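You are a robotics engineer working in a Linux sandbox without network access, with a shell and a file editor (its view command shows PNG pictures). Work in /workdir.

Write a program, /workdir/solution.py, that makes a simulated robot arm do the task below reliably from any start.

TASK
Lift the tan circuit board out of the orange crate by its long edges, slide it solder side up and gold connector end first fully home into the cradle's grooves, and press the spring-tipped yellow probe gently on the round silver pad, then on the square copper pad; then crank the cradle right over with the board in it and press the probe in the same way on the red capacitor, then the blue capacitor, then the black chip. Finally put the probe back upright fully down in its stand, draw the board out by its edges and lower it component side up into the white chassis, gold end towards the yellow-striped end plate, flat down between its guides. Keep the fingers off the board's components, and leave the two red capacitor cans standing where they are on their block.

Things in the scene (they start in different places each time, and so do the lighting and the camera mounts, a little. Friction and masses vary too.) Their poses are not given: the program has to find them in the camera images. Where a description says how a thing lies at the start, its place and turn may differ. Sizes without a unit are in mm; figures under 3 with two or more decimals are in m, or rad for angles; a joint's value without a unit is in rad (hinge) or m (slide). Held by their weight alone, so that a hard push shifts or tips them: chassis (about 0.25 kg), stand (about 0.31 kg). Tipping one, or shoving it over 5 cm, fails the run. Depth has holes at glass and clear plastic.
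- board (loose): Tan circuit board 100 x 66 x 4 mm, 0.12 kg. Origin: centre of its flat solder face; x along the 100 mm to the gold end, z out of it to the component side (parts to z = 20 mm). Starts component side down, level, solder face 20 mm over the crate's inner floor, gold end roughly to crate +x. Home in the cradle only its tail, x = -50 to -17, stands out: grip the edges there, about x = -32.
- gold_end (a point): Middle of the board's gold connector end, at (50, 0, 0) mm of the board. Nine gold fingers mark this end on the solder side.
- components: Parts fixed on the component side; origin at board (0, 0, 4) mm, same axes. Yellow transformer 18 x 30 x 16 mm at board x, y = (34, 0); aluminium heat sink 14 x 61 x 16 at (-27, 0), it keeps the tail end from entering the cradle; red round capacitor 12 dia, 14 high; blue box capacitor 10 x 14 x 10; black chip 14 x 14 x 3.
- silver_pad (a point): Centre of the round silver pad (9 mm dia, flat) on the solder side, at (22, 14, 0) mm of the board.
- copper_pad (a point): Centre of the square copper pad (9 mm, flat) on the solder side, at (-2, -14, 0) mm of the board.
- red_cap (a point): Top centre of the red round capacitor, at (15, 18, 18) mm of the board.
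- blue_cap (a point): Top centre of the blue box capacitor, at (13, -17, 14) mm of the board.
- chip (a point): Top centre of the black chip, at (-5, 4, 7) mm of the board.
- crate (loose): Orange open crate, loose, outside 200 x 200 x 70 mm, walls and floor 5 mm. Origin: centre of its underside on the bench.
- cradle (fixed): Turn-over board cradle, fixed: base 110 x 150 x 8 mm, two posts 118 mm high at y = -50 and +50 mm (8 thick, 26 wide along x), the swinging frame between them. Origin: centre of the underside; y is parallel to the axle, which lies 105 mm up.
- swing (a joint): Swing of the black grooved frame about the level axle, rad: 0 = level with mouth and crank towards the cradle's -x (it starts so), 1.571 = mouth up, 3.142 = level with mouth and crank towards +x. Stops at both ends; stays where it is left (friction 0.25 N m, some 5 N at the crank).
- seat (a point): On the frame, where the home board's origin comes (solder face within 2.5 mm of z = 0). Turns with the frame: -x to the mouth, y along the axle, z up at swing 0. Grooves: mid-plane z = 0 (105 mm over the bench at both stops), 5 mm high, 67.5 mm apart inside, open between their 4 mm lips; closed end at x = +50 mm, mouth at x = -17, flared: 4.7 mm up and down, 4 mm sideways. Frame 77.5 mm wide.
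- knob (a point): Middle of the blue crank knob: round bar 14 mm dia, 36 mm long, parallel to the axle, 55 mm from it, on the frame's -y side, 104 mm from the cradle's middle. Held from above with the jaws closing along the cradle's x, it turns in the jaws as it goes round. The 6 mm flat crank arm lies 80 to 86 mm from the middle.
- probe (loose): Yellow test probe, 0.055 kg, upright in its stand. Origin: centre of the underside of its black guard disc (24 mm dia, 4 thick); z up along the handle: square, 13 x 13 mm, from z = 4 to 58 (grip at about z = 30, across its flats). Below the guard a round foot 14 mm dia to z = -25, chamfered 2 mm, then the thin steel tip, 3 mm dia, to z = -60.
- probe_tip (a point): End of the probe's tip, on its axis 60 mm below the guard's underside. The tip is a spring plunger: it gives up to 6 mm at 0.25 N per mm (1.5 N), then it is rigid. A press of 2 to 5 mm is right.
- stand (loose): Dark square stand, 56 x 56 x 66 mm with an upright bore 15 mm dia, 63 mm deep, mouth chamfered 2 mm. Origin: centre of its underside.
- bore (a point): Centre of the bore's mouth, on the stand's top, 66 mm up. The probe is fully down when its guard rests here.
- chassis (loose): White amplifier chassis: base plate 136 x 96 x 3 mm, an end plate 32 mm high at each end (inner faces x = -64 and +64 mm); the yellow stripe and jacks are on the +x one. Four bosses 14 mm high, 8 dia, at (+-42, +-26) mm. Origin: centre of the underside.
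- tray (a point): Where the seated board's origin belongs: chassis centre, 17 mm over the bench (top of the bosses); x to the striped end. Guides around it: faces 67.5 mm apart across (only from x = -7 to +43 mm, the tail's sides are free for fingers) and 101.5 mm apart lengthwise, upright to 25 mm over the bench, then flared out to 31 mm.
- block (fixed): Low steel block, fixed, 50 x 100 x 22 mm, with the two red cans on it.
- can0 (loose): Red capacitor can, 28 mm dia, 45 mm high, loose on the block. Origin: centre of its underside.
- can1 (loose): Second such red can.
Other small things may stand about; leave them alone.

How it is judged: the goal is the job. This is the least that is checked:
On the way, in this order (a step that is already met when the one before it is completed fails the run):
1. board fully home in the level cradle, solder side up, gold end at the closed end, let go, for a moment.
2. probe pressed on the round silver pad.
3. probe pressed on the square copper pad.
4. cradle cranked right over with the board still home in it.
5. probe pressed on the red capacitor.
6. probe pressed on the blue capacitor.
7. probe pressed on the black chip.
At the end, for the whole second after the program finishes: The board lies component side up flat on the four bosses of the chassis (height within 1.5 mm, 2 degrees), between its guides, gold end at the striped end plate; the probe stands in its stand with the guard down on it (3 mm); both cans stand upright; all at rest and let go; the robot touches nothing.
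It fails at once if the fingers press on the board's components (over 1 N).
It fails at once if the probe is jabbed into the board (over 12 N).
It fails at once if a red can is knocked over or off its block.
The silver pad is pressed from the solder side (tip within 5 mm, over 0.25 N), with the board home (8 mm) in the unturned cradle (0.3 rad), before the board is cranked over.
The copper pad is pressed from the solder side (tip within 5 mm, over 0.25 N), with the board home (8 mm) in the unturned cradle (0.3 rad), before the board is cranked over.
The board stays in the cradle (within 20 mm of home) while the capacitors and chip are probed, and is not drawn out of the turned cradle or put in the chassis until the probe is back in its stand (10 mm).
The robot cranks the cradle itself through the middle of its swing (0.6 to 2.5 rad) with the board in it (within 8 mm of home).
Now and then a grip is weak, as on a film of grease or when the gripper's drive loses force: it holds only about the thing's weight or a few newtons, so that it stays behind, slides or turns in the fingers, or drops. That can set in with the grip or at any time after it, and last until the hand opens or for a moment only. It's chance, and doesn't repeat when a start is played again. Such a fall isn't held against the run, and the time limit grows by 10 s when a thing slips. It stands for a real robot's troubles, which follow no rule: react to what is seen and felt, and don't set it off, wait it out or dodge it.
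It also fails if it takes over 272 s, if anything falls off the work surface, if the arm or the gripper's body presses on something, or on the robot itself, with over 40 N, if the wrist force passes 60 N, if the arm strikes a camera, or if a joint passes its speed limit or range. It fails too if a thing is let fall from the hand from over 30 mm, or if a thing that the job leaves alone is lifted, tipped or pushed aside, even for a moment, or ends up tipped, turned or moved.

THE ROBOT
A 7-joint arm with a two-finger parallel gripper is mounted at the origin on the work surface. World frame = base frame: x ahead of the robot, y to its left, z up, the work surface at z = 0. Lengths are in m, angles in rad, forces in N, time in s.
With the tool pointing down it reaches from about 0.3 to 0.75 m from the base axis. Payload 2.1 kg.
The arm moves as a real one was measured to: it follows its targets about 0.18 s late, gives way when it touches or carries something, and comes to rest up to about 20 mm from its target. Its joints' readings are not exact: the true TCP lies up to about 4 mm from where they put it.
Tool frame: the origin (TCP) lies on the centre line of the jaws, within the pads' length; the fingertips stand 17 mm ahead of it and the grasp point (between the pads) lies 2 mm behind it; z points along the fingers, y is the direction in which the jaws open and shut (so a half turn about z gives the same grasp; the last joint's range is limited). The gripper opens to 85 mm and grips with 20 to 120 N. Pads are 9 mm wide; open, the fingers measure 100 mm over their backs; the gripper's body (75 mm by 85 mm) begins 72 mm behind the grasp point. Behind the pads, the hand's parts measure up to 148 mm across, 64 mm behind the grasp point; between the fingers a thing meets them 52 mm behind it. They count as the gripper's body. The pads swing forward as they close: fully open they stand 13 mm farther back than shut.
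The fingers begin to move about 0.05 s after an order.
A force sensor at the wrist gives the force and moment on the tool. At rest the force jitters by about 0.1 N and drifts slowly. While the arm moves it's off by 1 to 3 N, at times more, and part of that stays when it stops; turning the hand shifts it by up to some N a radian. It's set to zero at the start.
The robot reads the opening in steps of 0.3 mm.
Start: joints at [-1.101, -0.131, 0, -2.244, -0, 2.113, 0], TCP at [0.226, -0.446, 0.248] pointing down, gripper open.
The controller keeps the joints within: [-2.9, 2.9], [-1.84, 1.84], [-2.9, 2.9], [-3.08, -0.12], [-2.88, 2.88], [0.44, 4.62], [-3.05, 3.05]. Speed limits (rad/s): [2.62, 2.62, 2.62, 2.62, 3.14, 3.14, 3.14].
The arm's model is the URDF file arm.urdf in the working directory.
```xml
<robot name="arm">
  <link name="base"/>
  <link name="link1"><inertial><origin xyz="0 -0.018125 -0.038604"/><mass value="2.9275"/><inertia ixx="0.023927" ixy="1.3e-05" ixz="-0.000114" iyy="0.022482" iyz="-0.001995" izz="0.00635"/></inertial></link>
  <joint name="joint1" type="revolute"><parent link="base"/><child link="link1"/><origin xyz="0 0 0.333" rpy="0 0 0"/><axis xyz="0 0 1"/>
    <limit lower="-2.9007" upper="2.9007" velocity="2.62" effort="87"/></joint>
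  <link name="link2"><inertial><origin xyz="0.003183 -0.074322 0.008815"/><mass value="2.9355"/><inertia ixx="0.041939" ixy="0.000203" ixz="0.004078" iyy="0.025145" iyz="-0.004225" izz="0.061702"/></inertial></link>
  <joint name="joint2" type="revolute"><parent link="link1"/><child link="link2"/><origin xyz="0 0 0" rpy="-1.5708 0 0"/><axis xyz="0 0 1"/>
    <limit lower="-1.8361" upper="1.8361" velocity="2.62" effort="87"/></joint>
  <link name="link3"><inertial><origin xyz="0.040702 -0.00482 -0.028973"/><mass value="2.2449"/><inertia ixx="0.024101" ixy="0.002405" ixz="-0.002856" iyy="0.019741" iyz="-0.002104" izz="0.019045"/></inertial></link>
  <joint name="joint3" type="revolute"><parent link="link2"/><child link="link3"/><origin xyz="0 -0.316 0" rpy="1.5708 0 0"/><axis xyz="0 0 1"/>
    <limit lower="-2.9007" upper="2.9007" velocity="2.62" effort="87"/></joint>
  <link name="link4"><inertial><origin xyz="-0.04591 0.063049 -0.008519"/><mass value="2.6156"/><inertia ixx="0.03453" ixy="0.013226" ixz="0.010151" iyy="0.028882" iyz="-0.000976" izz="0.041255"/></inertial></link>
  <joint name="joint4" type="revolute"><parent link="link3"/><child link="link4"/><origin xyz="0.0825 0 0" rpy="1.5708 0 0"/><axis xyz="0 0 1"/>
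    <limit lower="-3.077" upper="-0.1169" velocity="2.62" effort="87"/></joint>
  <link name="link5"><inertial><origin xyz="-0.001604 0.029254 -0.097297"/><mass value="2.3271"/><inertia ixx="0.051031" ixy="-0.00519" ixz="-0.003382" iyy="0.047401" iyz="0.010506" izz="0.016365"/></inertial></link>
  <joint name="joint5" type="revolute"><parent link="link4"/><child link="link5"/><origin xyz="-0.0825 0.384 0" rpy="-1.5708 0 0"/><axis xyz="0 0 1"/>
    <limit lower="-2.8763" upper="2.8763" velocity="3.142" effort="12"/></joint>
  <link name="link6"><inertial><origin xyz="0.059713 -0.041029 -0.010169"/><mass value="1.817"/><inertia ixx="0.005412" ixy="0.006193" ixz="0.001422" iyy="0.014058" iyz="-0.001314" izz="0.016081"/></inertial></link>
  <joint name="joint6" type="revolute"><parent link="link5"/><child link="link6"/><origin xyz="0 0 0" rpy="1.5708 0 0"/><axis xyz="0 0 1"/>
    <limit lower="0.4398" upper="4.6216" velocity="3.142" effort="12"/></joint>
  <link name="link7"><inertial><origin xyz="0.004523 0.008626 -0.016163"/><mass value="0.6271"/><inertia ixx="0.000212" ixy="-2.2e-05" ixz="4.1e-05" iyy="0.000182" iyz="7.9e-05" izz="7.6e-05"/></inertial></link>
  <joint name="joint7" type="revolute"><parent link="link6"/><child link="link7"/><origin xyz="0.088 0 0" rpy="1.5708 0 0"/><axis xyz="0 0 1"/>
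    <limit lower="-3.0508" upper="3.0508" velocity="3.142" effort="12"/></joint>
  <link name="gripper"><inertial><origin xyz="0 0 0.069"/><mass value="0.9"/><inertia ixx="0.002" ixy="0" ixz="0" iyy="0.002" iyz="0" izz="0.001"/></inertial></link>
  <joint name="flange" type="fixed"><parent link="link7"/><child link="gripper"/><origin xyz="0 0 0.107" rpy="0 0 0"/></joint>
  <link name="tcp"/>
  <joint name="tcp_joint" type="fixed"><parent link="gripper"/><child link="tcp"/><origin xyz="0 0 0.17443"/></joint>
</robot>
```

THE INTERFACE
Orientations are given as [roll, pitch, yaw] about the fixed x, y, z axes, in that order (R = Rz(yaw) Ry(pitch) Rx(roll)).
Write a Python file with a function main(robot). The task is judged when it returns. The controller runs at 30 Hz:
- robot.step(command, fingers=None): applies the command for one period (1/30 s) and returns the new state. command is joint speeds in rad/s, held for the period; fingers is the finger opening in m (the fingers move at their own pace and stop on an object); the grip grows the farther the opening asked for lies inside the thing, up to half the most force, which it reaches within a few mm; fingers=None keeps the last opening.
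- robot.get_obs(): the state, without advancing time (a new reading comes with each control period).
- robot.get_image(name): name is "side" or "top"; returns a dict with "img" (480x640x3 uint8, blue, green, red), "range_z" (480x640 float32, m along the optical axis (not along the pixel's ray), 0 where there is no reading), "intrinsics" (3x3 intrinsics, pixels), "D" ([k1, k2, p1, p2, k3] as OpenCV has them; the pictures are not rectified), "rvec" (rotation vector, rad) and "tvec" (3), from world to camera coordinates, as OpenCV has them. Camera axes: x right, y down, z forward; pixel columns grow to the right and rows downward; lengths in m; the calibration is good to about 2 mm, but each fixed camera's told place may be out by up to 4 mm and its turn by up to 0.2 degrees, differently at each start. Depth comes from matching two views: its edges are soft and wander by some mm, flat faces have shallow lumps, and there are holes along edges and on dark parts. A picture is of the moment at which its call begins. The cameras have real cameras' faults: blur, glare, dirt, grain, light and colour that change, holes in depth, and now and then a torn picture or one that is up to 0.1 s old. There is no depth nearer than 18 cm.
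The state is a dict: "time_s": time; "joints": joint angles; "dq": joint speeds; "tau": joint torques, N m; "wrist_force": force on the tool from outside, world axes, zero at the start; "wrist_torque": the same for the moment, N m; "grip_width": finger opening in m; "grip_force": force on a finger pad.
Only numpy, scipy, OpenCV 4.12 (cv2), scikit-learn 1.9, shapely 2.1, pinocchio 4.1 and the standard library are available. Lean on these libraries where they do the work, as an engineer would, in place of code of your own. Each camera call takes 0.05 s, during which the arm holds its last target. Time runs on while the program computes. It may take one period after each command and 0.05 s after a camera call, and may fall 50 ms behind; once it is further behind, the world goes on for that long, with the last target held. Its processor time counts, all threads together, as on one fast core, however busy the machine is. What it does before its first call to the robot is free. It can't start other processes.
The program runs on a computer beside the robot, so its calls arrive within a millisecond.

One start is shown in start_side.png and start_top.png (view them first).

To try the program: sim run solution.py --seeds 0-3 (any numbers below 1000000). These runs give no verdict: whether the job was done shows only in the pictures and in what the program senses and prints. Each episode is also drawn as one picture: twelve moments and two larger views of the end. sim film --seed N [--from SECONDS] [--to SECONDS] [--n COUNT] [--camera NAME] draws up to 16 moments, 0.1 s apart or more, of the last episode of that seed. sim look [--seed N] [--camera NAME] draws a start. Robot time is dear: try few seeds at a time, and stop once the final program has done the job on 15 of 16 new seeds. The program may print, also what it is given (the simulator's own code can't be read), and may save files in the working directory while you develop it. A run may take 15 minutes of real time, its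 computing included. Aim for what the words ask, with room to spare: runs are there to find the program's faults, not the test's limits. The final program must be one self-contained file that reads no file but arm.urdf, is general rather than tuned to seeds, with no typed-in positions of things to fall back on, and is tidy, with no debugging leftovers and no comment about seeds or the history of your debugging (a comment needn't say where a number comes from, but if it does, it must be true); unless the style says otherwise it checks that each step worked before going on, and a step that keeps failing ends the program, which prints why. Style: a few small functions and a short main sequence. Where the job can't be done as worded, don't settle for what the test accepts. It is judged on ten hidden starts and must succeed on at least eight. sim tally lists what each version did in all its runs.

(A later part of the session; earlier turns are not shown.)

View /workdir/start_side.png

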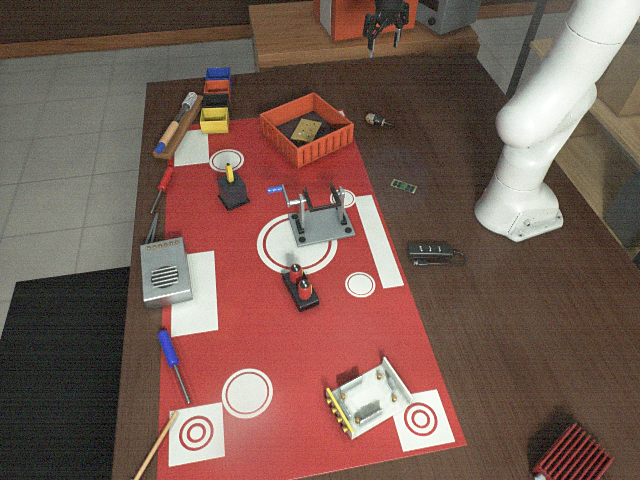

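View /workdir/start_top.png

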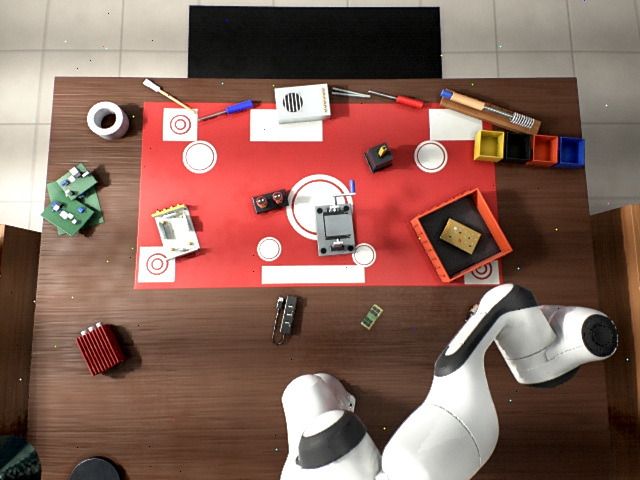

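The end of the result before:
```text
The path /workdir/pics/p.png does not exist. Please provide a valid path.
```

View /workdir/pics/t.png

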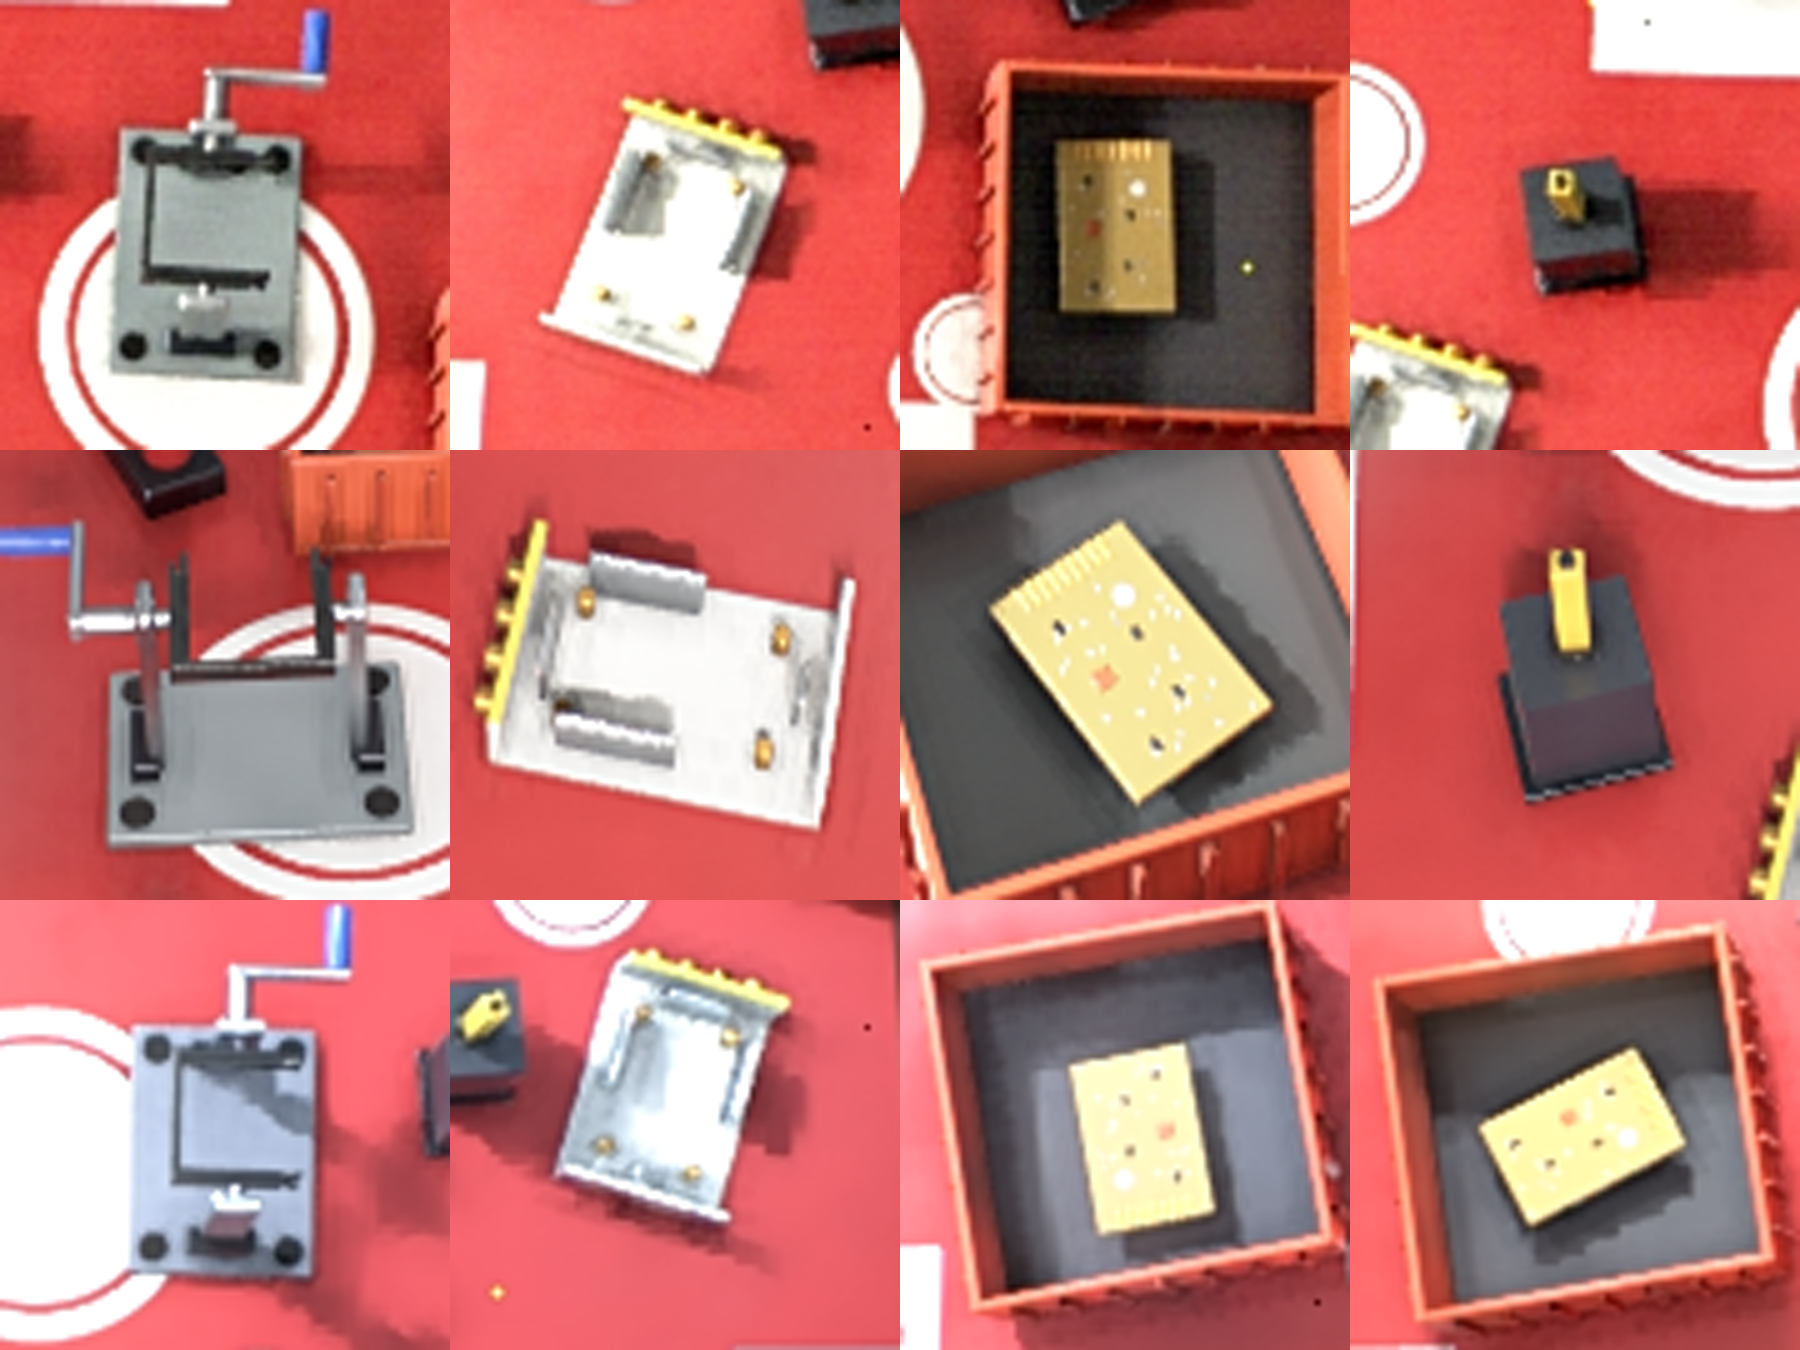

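```bash
cd /workdir; ls -la data/arm0.pkl; cat > dev/salv.py <<'E'
import pickle,numpy as np
u=pickle._Unpickler(open('data/arm0.pkl','rb'))
try: u.load()
except Exception as e: print(e)
vals=list(u.memo.values())
L=[v for v in vals if isinstance(v,np.ndarray) and v.ndim==2 and v.shape[1]==30][0]
imgs=[v for v in vals if isinstance(v,tuple) and len(v)==2 and isinstance(v[0],dict) and 'joints' in v[0]]
print(L.shape,len(imgs))
pickle.dump((L,imgs),open('data/arm0.pkl','wb'))
E
python3 dev/salv.py; sed -i 's/(slice(0,3),slice(2,5))/(slice(0,3),)/' dev/a1.py; python3 dev/a1.py
```

View /workdir/pics/p.png

View /workdir/pics/t.png

View /workdir/pics/film_9_2.png

```text
-rw-r--r-- 1 agent agent 67108864 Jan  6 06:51 data/arm0.pkl

(945, 30) 3
```

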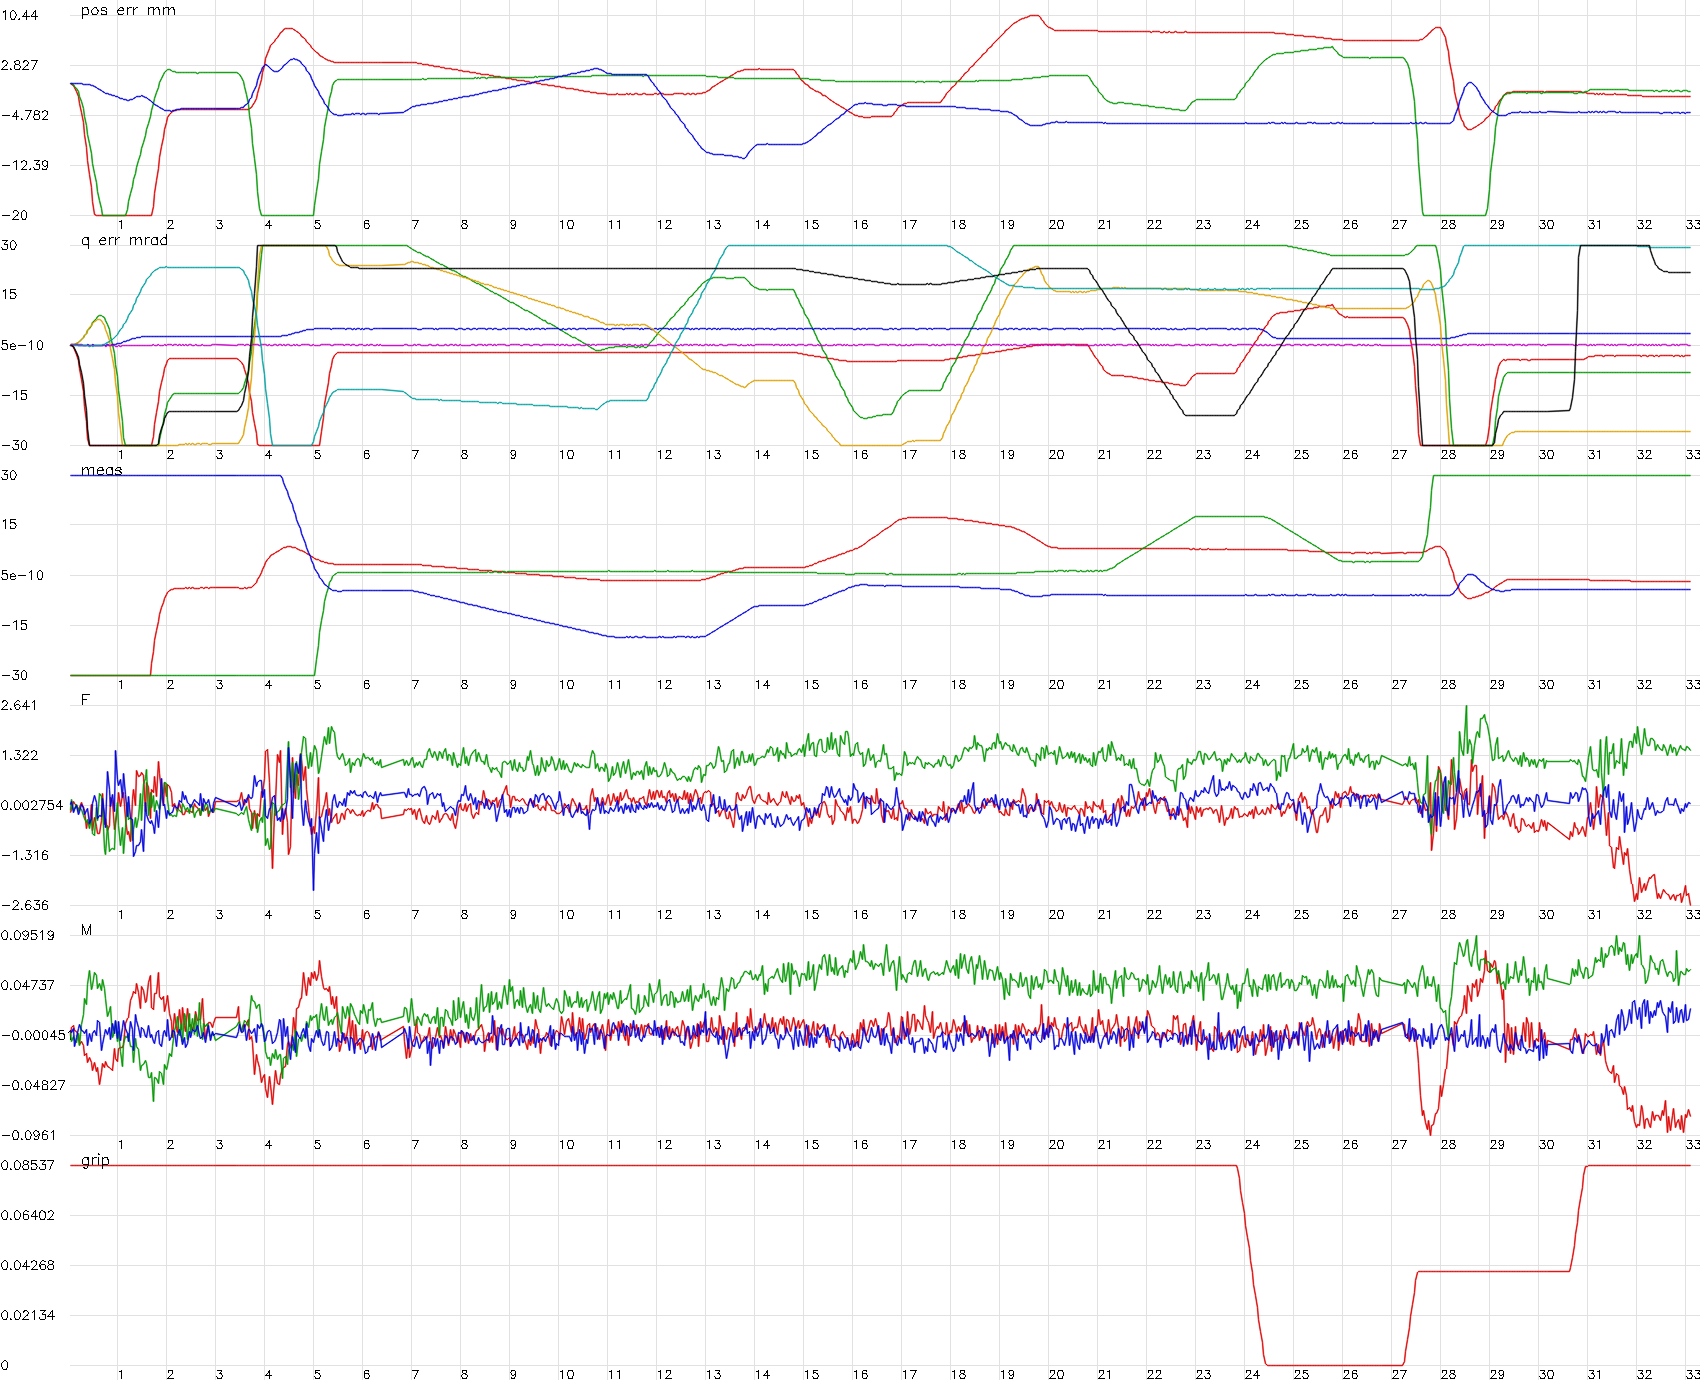

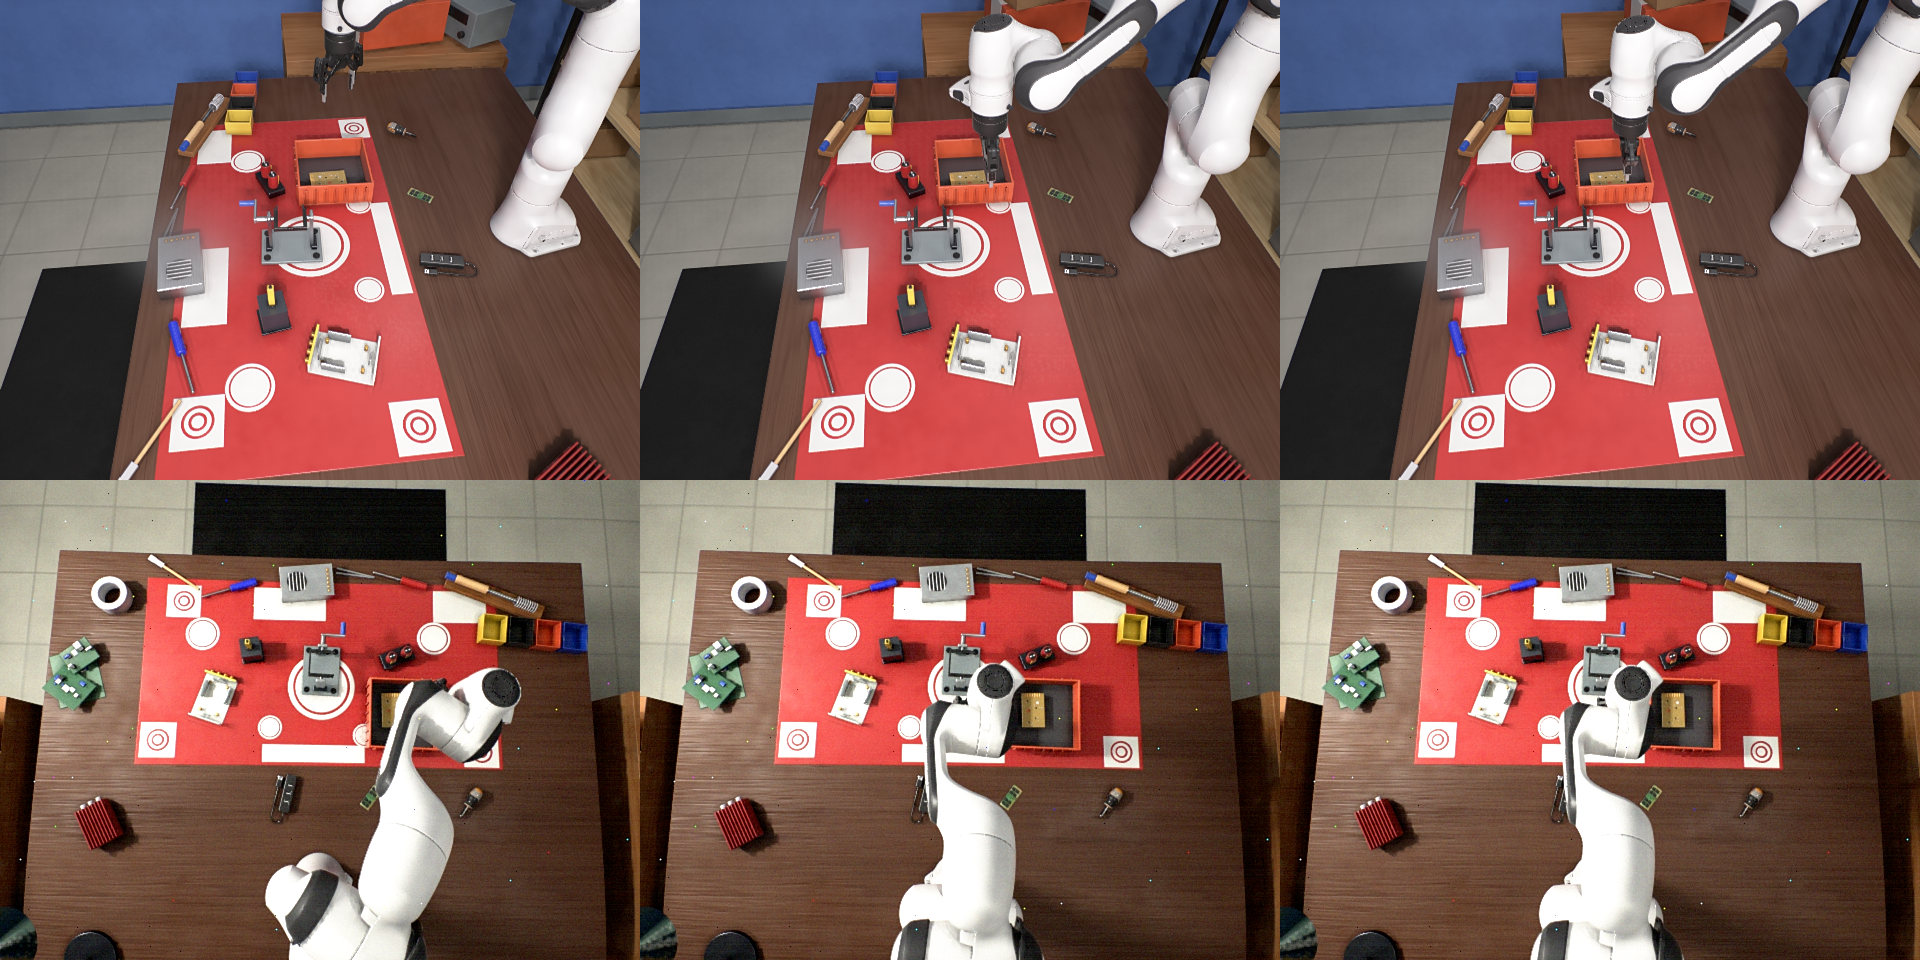

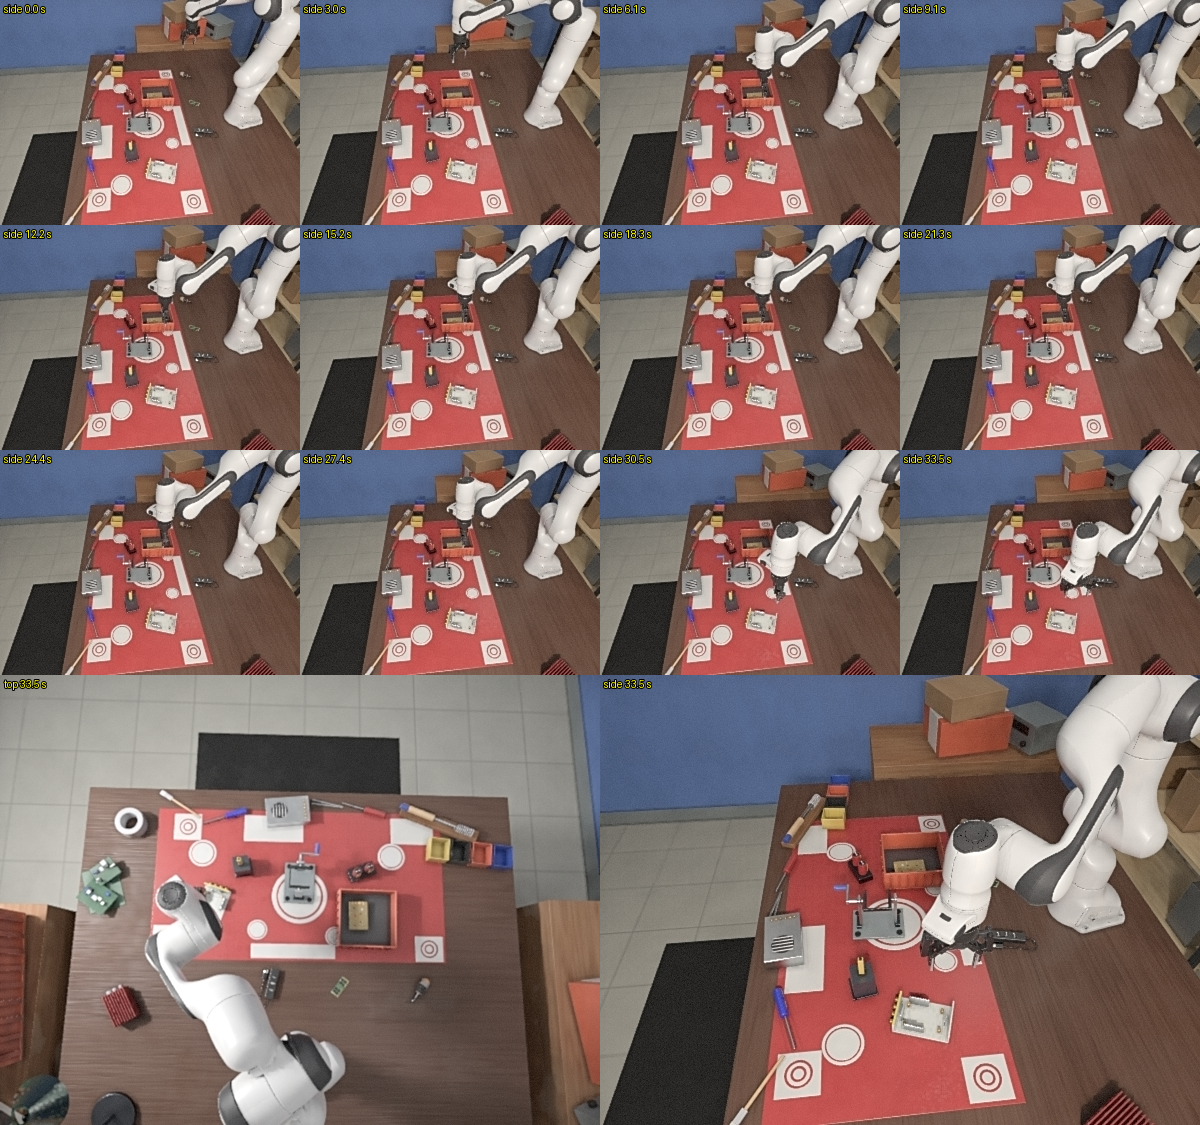

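```bash
cd /workdir; cat > dev/a2.py <<'E'
import sys; sys.path.insert(0,'dev')
from arm0 import *; from plot import *
np.set_printoptions(precision=3,suppress=True,linewidth=150)
L,imgs=pickle.load(open('data/arm0.pkl','rb'))
t=L[:,0]; qt=L[:,1:8]; q=L[:,8:15]; tau=L[:,21:28]
g=np.array([pin.computeGeneralizedGravity(M,D,x).copy() for x in q])
dq=np.gradient(q,t,axis=0); e=qt-q
plot(t,[(f'j{j+1} tau-g, 30e, 3dq',np.clip(np.c_[tau[:,j]-g[:,j],30*e[:,j],10*dq[:,j]],-3,3)) for j in range(7)],H=200)
Js=np.array([pin.computeFrameJacobian(M,D,x,F,pin.LOCAL_WORLD_ALIGNED).copy() for x in q])
for d in (0,1,2,3):
  e=np.roll(qt,d,0)-q
  A=[];b=[]
  for i in range(5,len(t)):
    J=Js[i]; 
    A.append(np.c_[np.diag(e[i]),np.diag(-dq[i]),J[:3].T@J[:3]@e[i],J[3:].T@J[3:]@e[i],-J[:3].T@J[:3]@dq[i],-J[3:].T@J[3:]@dq[i],np.eye(7)]); b.append(tau[i]-g[i])
  A=np.vstack(A);b=np.concatenate(b); x=np.linalg.lstsq(A,b,rcond=None)[0]
  print(d,x[:7],x[7:14],x[14:18],x[18:],(A@x-b).reshape(-1,7).std(0))
E
python3 dev/a2.py
cat > dev/v4.py <<'E'
import pickle,numpy as np,cv2
L,imgs=pickle.load(open('data/arm0.pkl','rb'))
o=[]
for im,(u,v) in zip(imgs,[(340,70),(350,150),(350,150)]):
    a=np.mean([x['img'] for x in im[1][0]],0).astype(np.uint8); o.append(cv2.resize(a[v-45:v+45,u-45:u+45],None,fx=6,fy=6,interpolation=cv2.INTER_CUBIC))
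cv2.imwrite('pics/t.png',np.hstack(o))
E
python3 dev/v4.py
```

View /workdir/pics/p.png

View /workdir/pics/t.png

```text
0 [  35.359   46.171  -10.6     28.981 -475.535   25.016   14.061] [  6.197   9.037 -25.988   7.642  -2.929   2.545   2.378] [210.252   5.869  28.747   1.107] [ 0.005 -0.502 -0.251  0.687 -0.052  0.178  0.003] [0.172 0.176 0.12  0.283 0.116 0.121 0.16 ]
1 [  52.288   47.183   23.026   29.362 -456.873   24.326   15.309] [  7.29    8.323 -23.056   7.049  -2.351   1.425   2.167] [236.949   7.807  26.213   1.228] [-0.039 -0.439 -0.117  0.659 -0.037  0.171  0.029] [0.097 0.136 0.128 0.246 0.096 0.141 0.087]
2 [  67.013   47.821   54.171   29.201 -414.402   23.821   15.28 ] [  7.05    7.334 -21.129   6.216  -1.666   0.316   1.68 ] [257.499   9.156  21.271   1.142] [-0.072 -0.393  0.01   0.639 -0.026  0.165  0.037] [0.089 0.122 0.156 0.231 0.082 0.16  0.044]
3 [  72.789   48.21    76.952   28.718 -341.525   23.688   14.639] [  5.193   6.105 -20.89    5.226  -0.974  -0.716   1.109] [268.1     9.551  14.183   0.872] [-0.079 -0.369  0.108  0.63  -0.019  0.163  0.034] [0.174 0.14  0.195 0.236 0.074 0.172 0.076]
```

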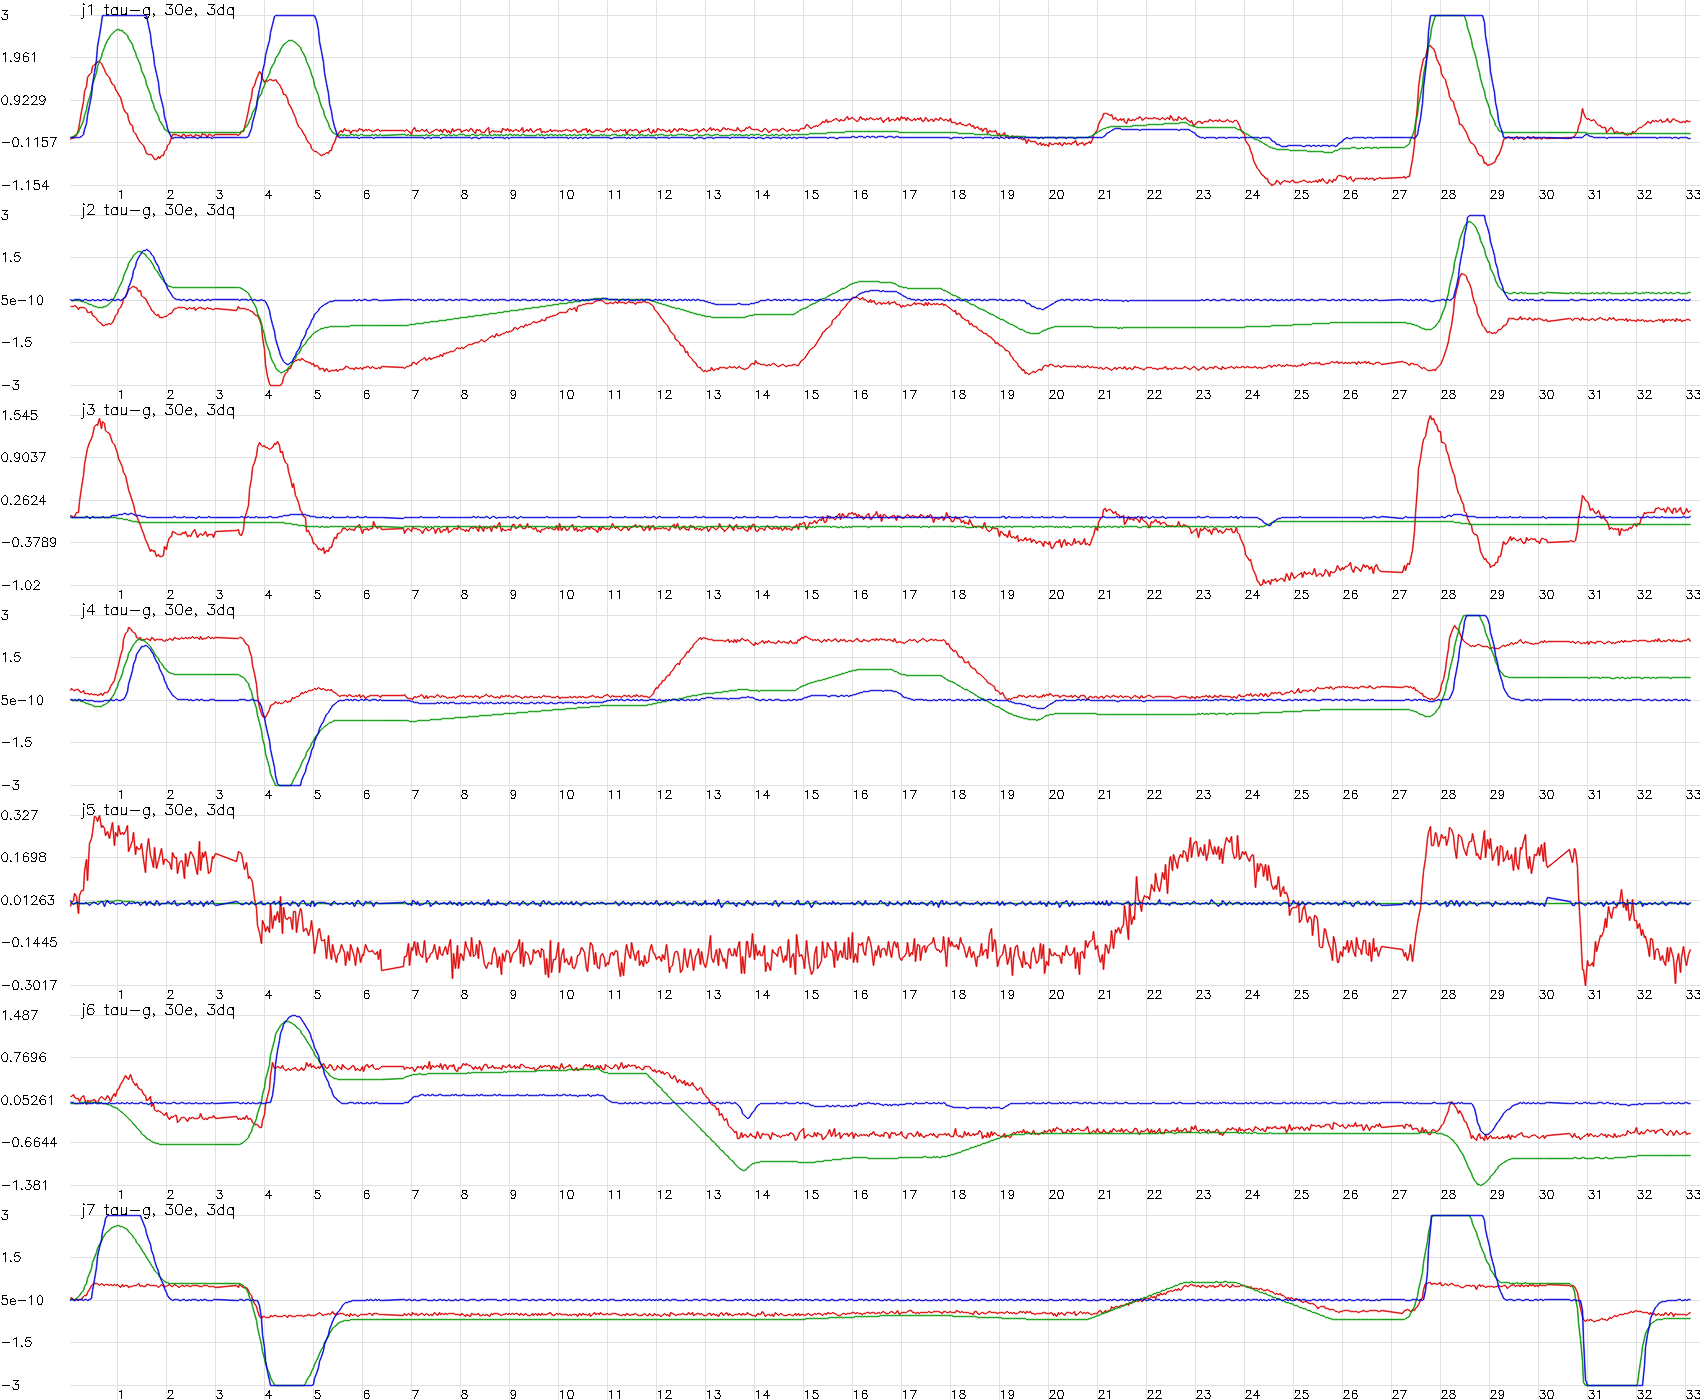

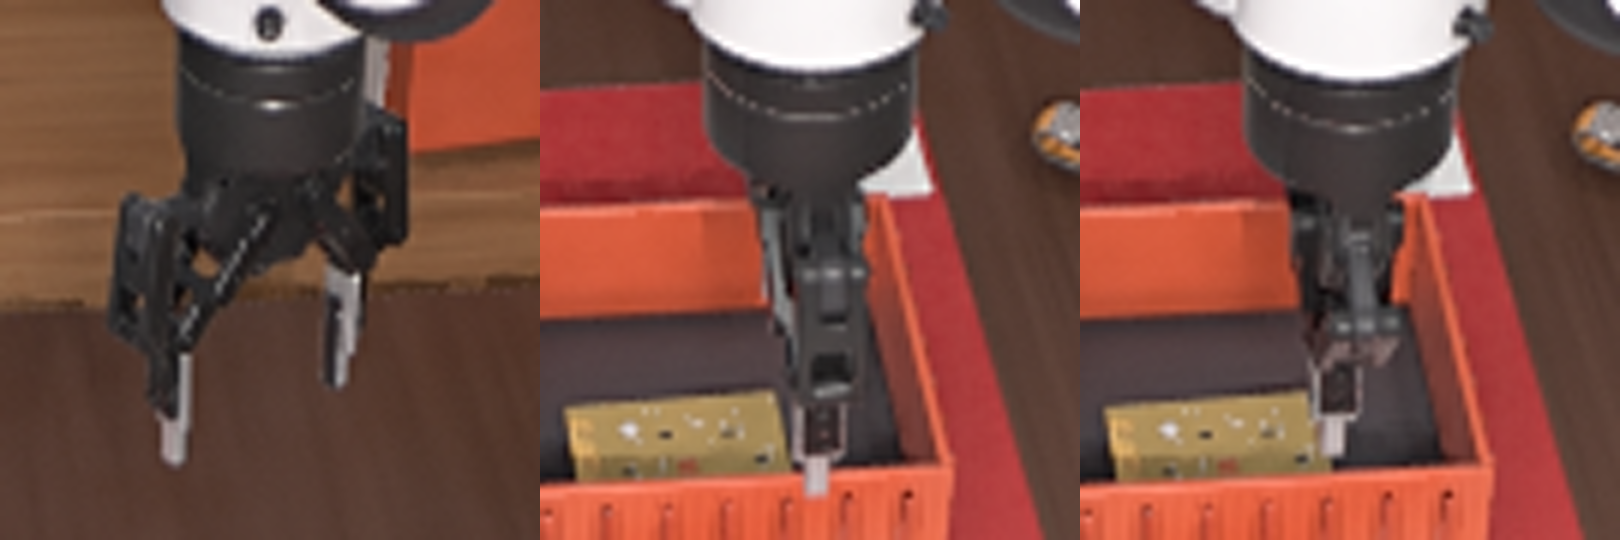

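```bash
cd /workdir; cat > dev/a3.py <<'E'
import sys; sys.path.insert(0,'dev')
from arm0 import *; from plot import *
np.set_printoptions(precision=3,suppress=True,linewidth=170)
L,imgs=pickle.load(open('data/arm0.pkl','rb'))
t=L[:,0]; qt=L[:,1:8]; q=L[:,8:15]; tau=L[:,21:28]
g=np.array([pin.computeGeneralizedGravity(M,D,x).copy() for x in q])
dq=np.gradient(q,t,axis=0)
Jt=np.array([pin.computeFrameJacobian(M,D,x,F,pin.LOCAL_WORLD_ALIGNED).copy() for x in q])
for fr in ('gripper','tcp'):
 Js=np.array([pin.computeFrameJacobian(M,D,x,M.getFrameId(fr),pin.LOCAL_WORLD_ALIGNED).copy() for x in q])
 for d in (0,.5,1,1.5,2,2.5):
  e=np.array([np.interp(np.arange(len(t))-d,np.arange(len(t)),qt[:,j]) for j in range(7)]).T-q
  A=[];b=[]
  for i in range(5,len(t)):
    J=Js[i]; 
    A.append(np.c_[np.diag(e[i]),np.diag(-dq[i]),J[:3].T@J[:3]@e[i],J[3:].T@J[3:]@e[i],-J[:3].T@J[:3]@dq[i],-J[3:].T@J[3:]@dq[i],np.eye(7),Jt[i][2],g[i]]); b.append(tau[i]-g[i])
  A=np.vstack(A);b=np.concatenate(b); x=np.linalg.lstsq(A,b,rcond=None)[0]
  print(fr,d,x[:7],x[7:14],x[14:18],'\n     ',x[18:],(A@x-b).reshape(-1,7).std(0))
E
python3 dev/a3.py
```

```text
gripper 0 [ 16.001  32.328 -38.955  26.826 262.007  26.552  11.466] [  3.102   6.928 -12.355   7.087  -2.475   3.891   1.868] [296.284   8.774  42.141   1.691] 
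      [ 0.061  0.11  -0.371 -0.022 -0.002 -0.072 -0.003  3.523 -0.046] [0.191 0.144 0.112 0.162 0.075 0.065 0.157]
gripper 0.5 [ 21.583  31.821 -18.155  26.657 191.495  26.09   11.59 ] [ 3.646  6.7   -8.521  6.74  -2.253  3.46   1.727] [323.22   10.449  41.709   1.848] 
      [ 0.044 -0.041 -0.286  0.146 -0.005 -0.003  0.01   2.099 -0.027] [0.154 0.109 0.092 0.123 0.061 0.053 0.12 ]
gripper 1 [ 28.354  31.013   6.813  26.169 115.454  25.604  11.288] [ 4.166  6.431 -4.201  6.321 -1.973  3.018  1.511] [353.262  12.274  40.907   1.976] 
      [ 0.025 -0.174 -0.184  0.293 -0.006  0.057  0.019  0.817 -0.01 ] [0.107 0.075 0.068 0.084 0.045 0.042 0.08 ]
gripper 1.5 [34.375 30.362 29.753 25.608 55.386 25.215 10.709] [ 4.372  6.15  -0.898  5.856 -1.643  2.572  1.253] [378.936  13.775  38.568   1.993] 
      [ 0.009 -0.278 -0.089  0.411 -0.007  0.108  0.024 -0.278  0.005] [0.061 0.046 0.045 0.051 0.035 0.035 0.048]
gripper 2 [40.209 29.632 54.959 24.843  4.766 24.894  9.857] [ 4.354  5.859  2.208  5.359 -1.278  2.126  0.976] [404.28   15.118  35.453   1.941] 
      [-0.004 -0.387  0.017  0.532 -0.009  0.158  0.024 -1.337  0.019] [0.035 0.033 0.037 0.034 0.032 0.032 0.031]
gripper 2.5 [ 43.716  29.312  74.674  24.222 -21.203  24.715   9.111] [ 3.942  5.571  3.793  4.862 -0.899  1.687  0.729] [421.371  15.912  30.718   1.778] 
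      [-0.01  -0.478  0.102  0.636 -0.012  0.204  0.022 -2.282  0.032] [0.073 0.047 0.056 0.051 0.036 0.034 0.047]
tcp 0 [  34.924   46.734   -8.117   27.02  -495.998   26.416   13.687] [  6.139   9.047 -24.386   7.189  -2.914   2.623   2.312] [212.422   6.297  28.977   1.185] 
      [ 0.002  1.92  -0.261 -1.64   0.025 -0.516  0.003 11.352 -0.12 ] [0.17  0.175 0.119 0.273 0.115 0.129 0.16 ]
tcp 0.5 [  43.012   47.638    7.566   27.537 -491.135   25.854   14.457] [  6.773   8.816 -22.803   6.992  -2.638   2.039   2.248] [224.808   7.258  27.71    1.253] 
      [-0.02   1.739 -0.196 -1.435  0.018 -0.432  0.017  9.707 -0.097] [0.134 0.151 0.12  0.256 0.105 0.136 0.125]
tcp 1 [  52.384   48.433   25.063   27.901 -483.904   25.273   14.94 ] [  7.325   8.53  -21.033   6.739  -2.317   1.444   2.112] [237.245   8.225  26.087   1.292] 
      [-0.043  1.563 -0.123 -1.236  0.012 -0.352  0.028  8.121 -0.075] [0.094 0.13  0.127 0.243 0.095 0.145 0.087]
tcp 1.5 [  60.31    49.164   39.991   28.152 -470.274   24.794   15.075] [  7.395   8.146 -19.851   6.409  -1.979   0.869   1.897] [247.05    8.954  23.687   1.262] 
      [-0.062  1.406 -0.06  -1.059  0.005 -0.279  0.035  6.683 -0.055] [0.071 0.115 0.139 0.235 0.088 0.152 0.057]
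tcp 2 [  67.636   49.814   55.175   28.275 -446.762   24.376   14.958] [  7.146   7.709 -18.786   6.035  -1.622   0.305   1.641] [255.616   9.515  20.873   1.187] 
      [-0.078  1.238  0.005 -0.874 -0.002 -0.205  0.037  5.241 -0.035] [0.085 0.107 0.156 0.232 0.081 0.16  0.043]
tcp 2.5 [  71.79    50.417   66.264   28.338 -417.427   24.096   14.721] [  6.372   7.179 -18.437   5.605  -1.268  -0.223   1.366] [260.858   9.778  17.415   1.057] 
      [-0.085  1.089  0.054 -0.71  -0.01  -0.137  0.036  3.948 -0.017] [0.123 0.108 0.174 0.233 0.077 0.165 0.053]
```

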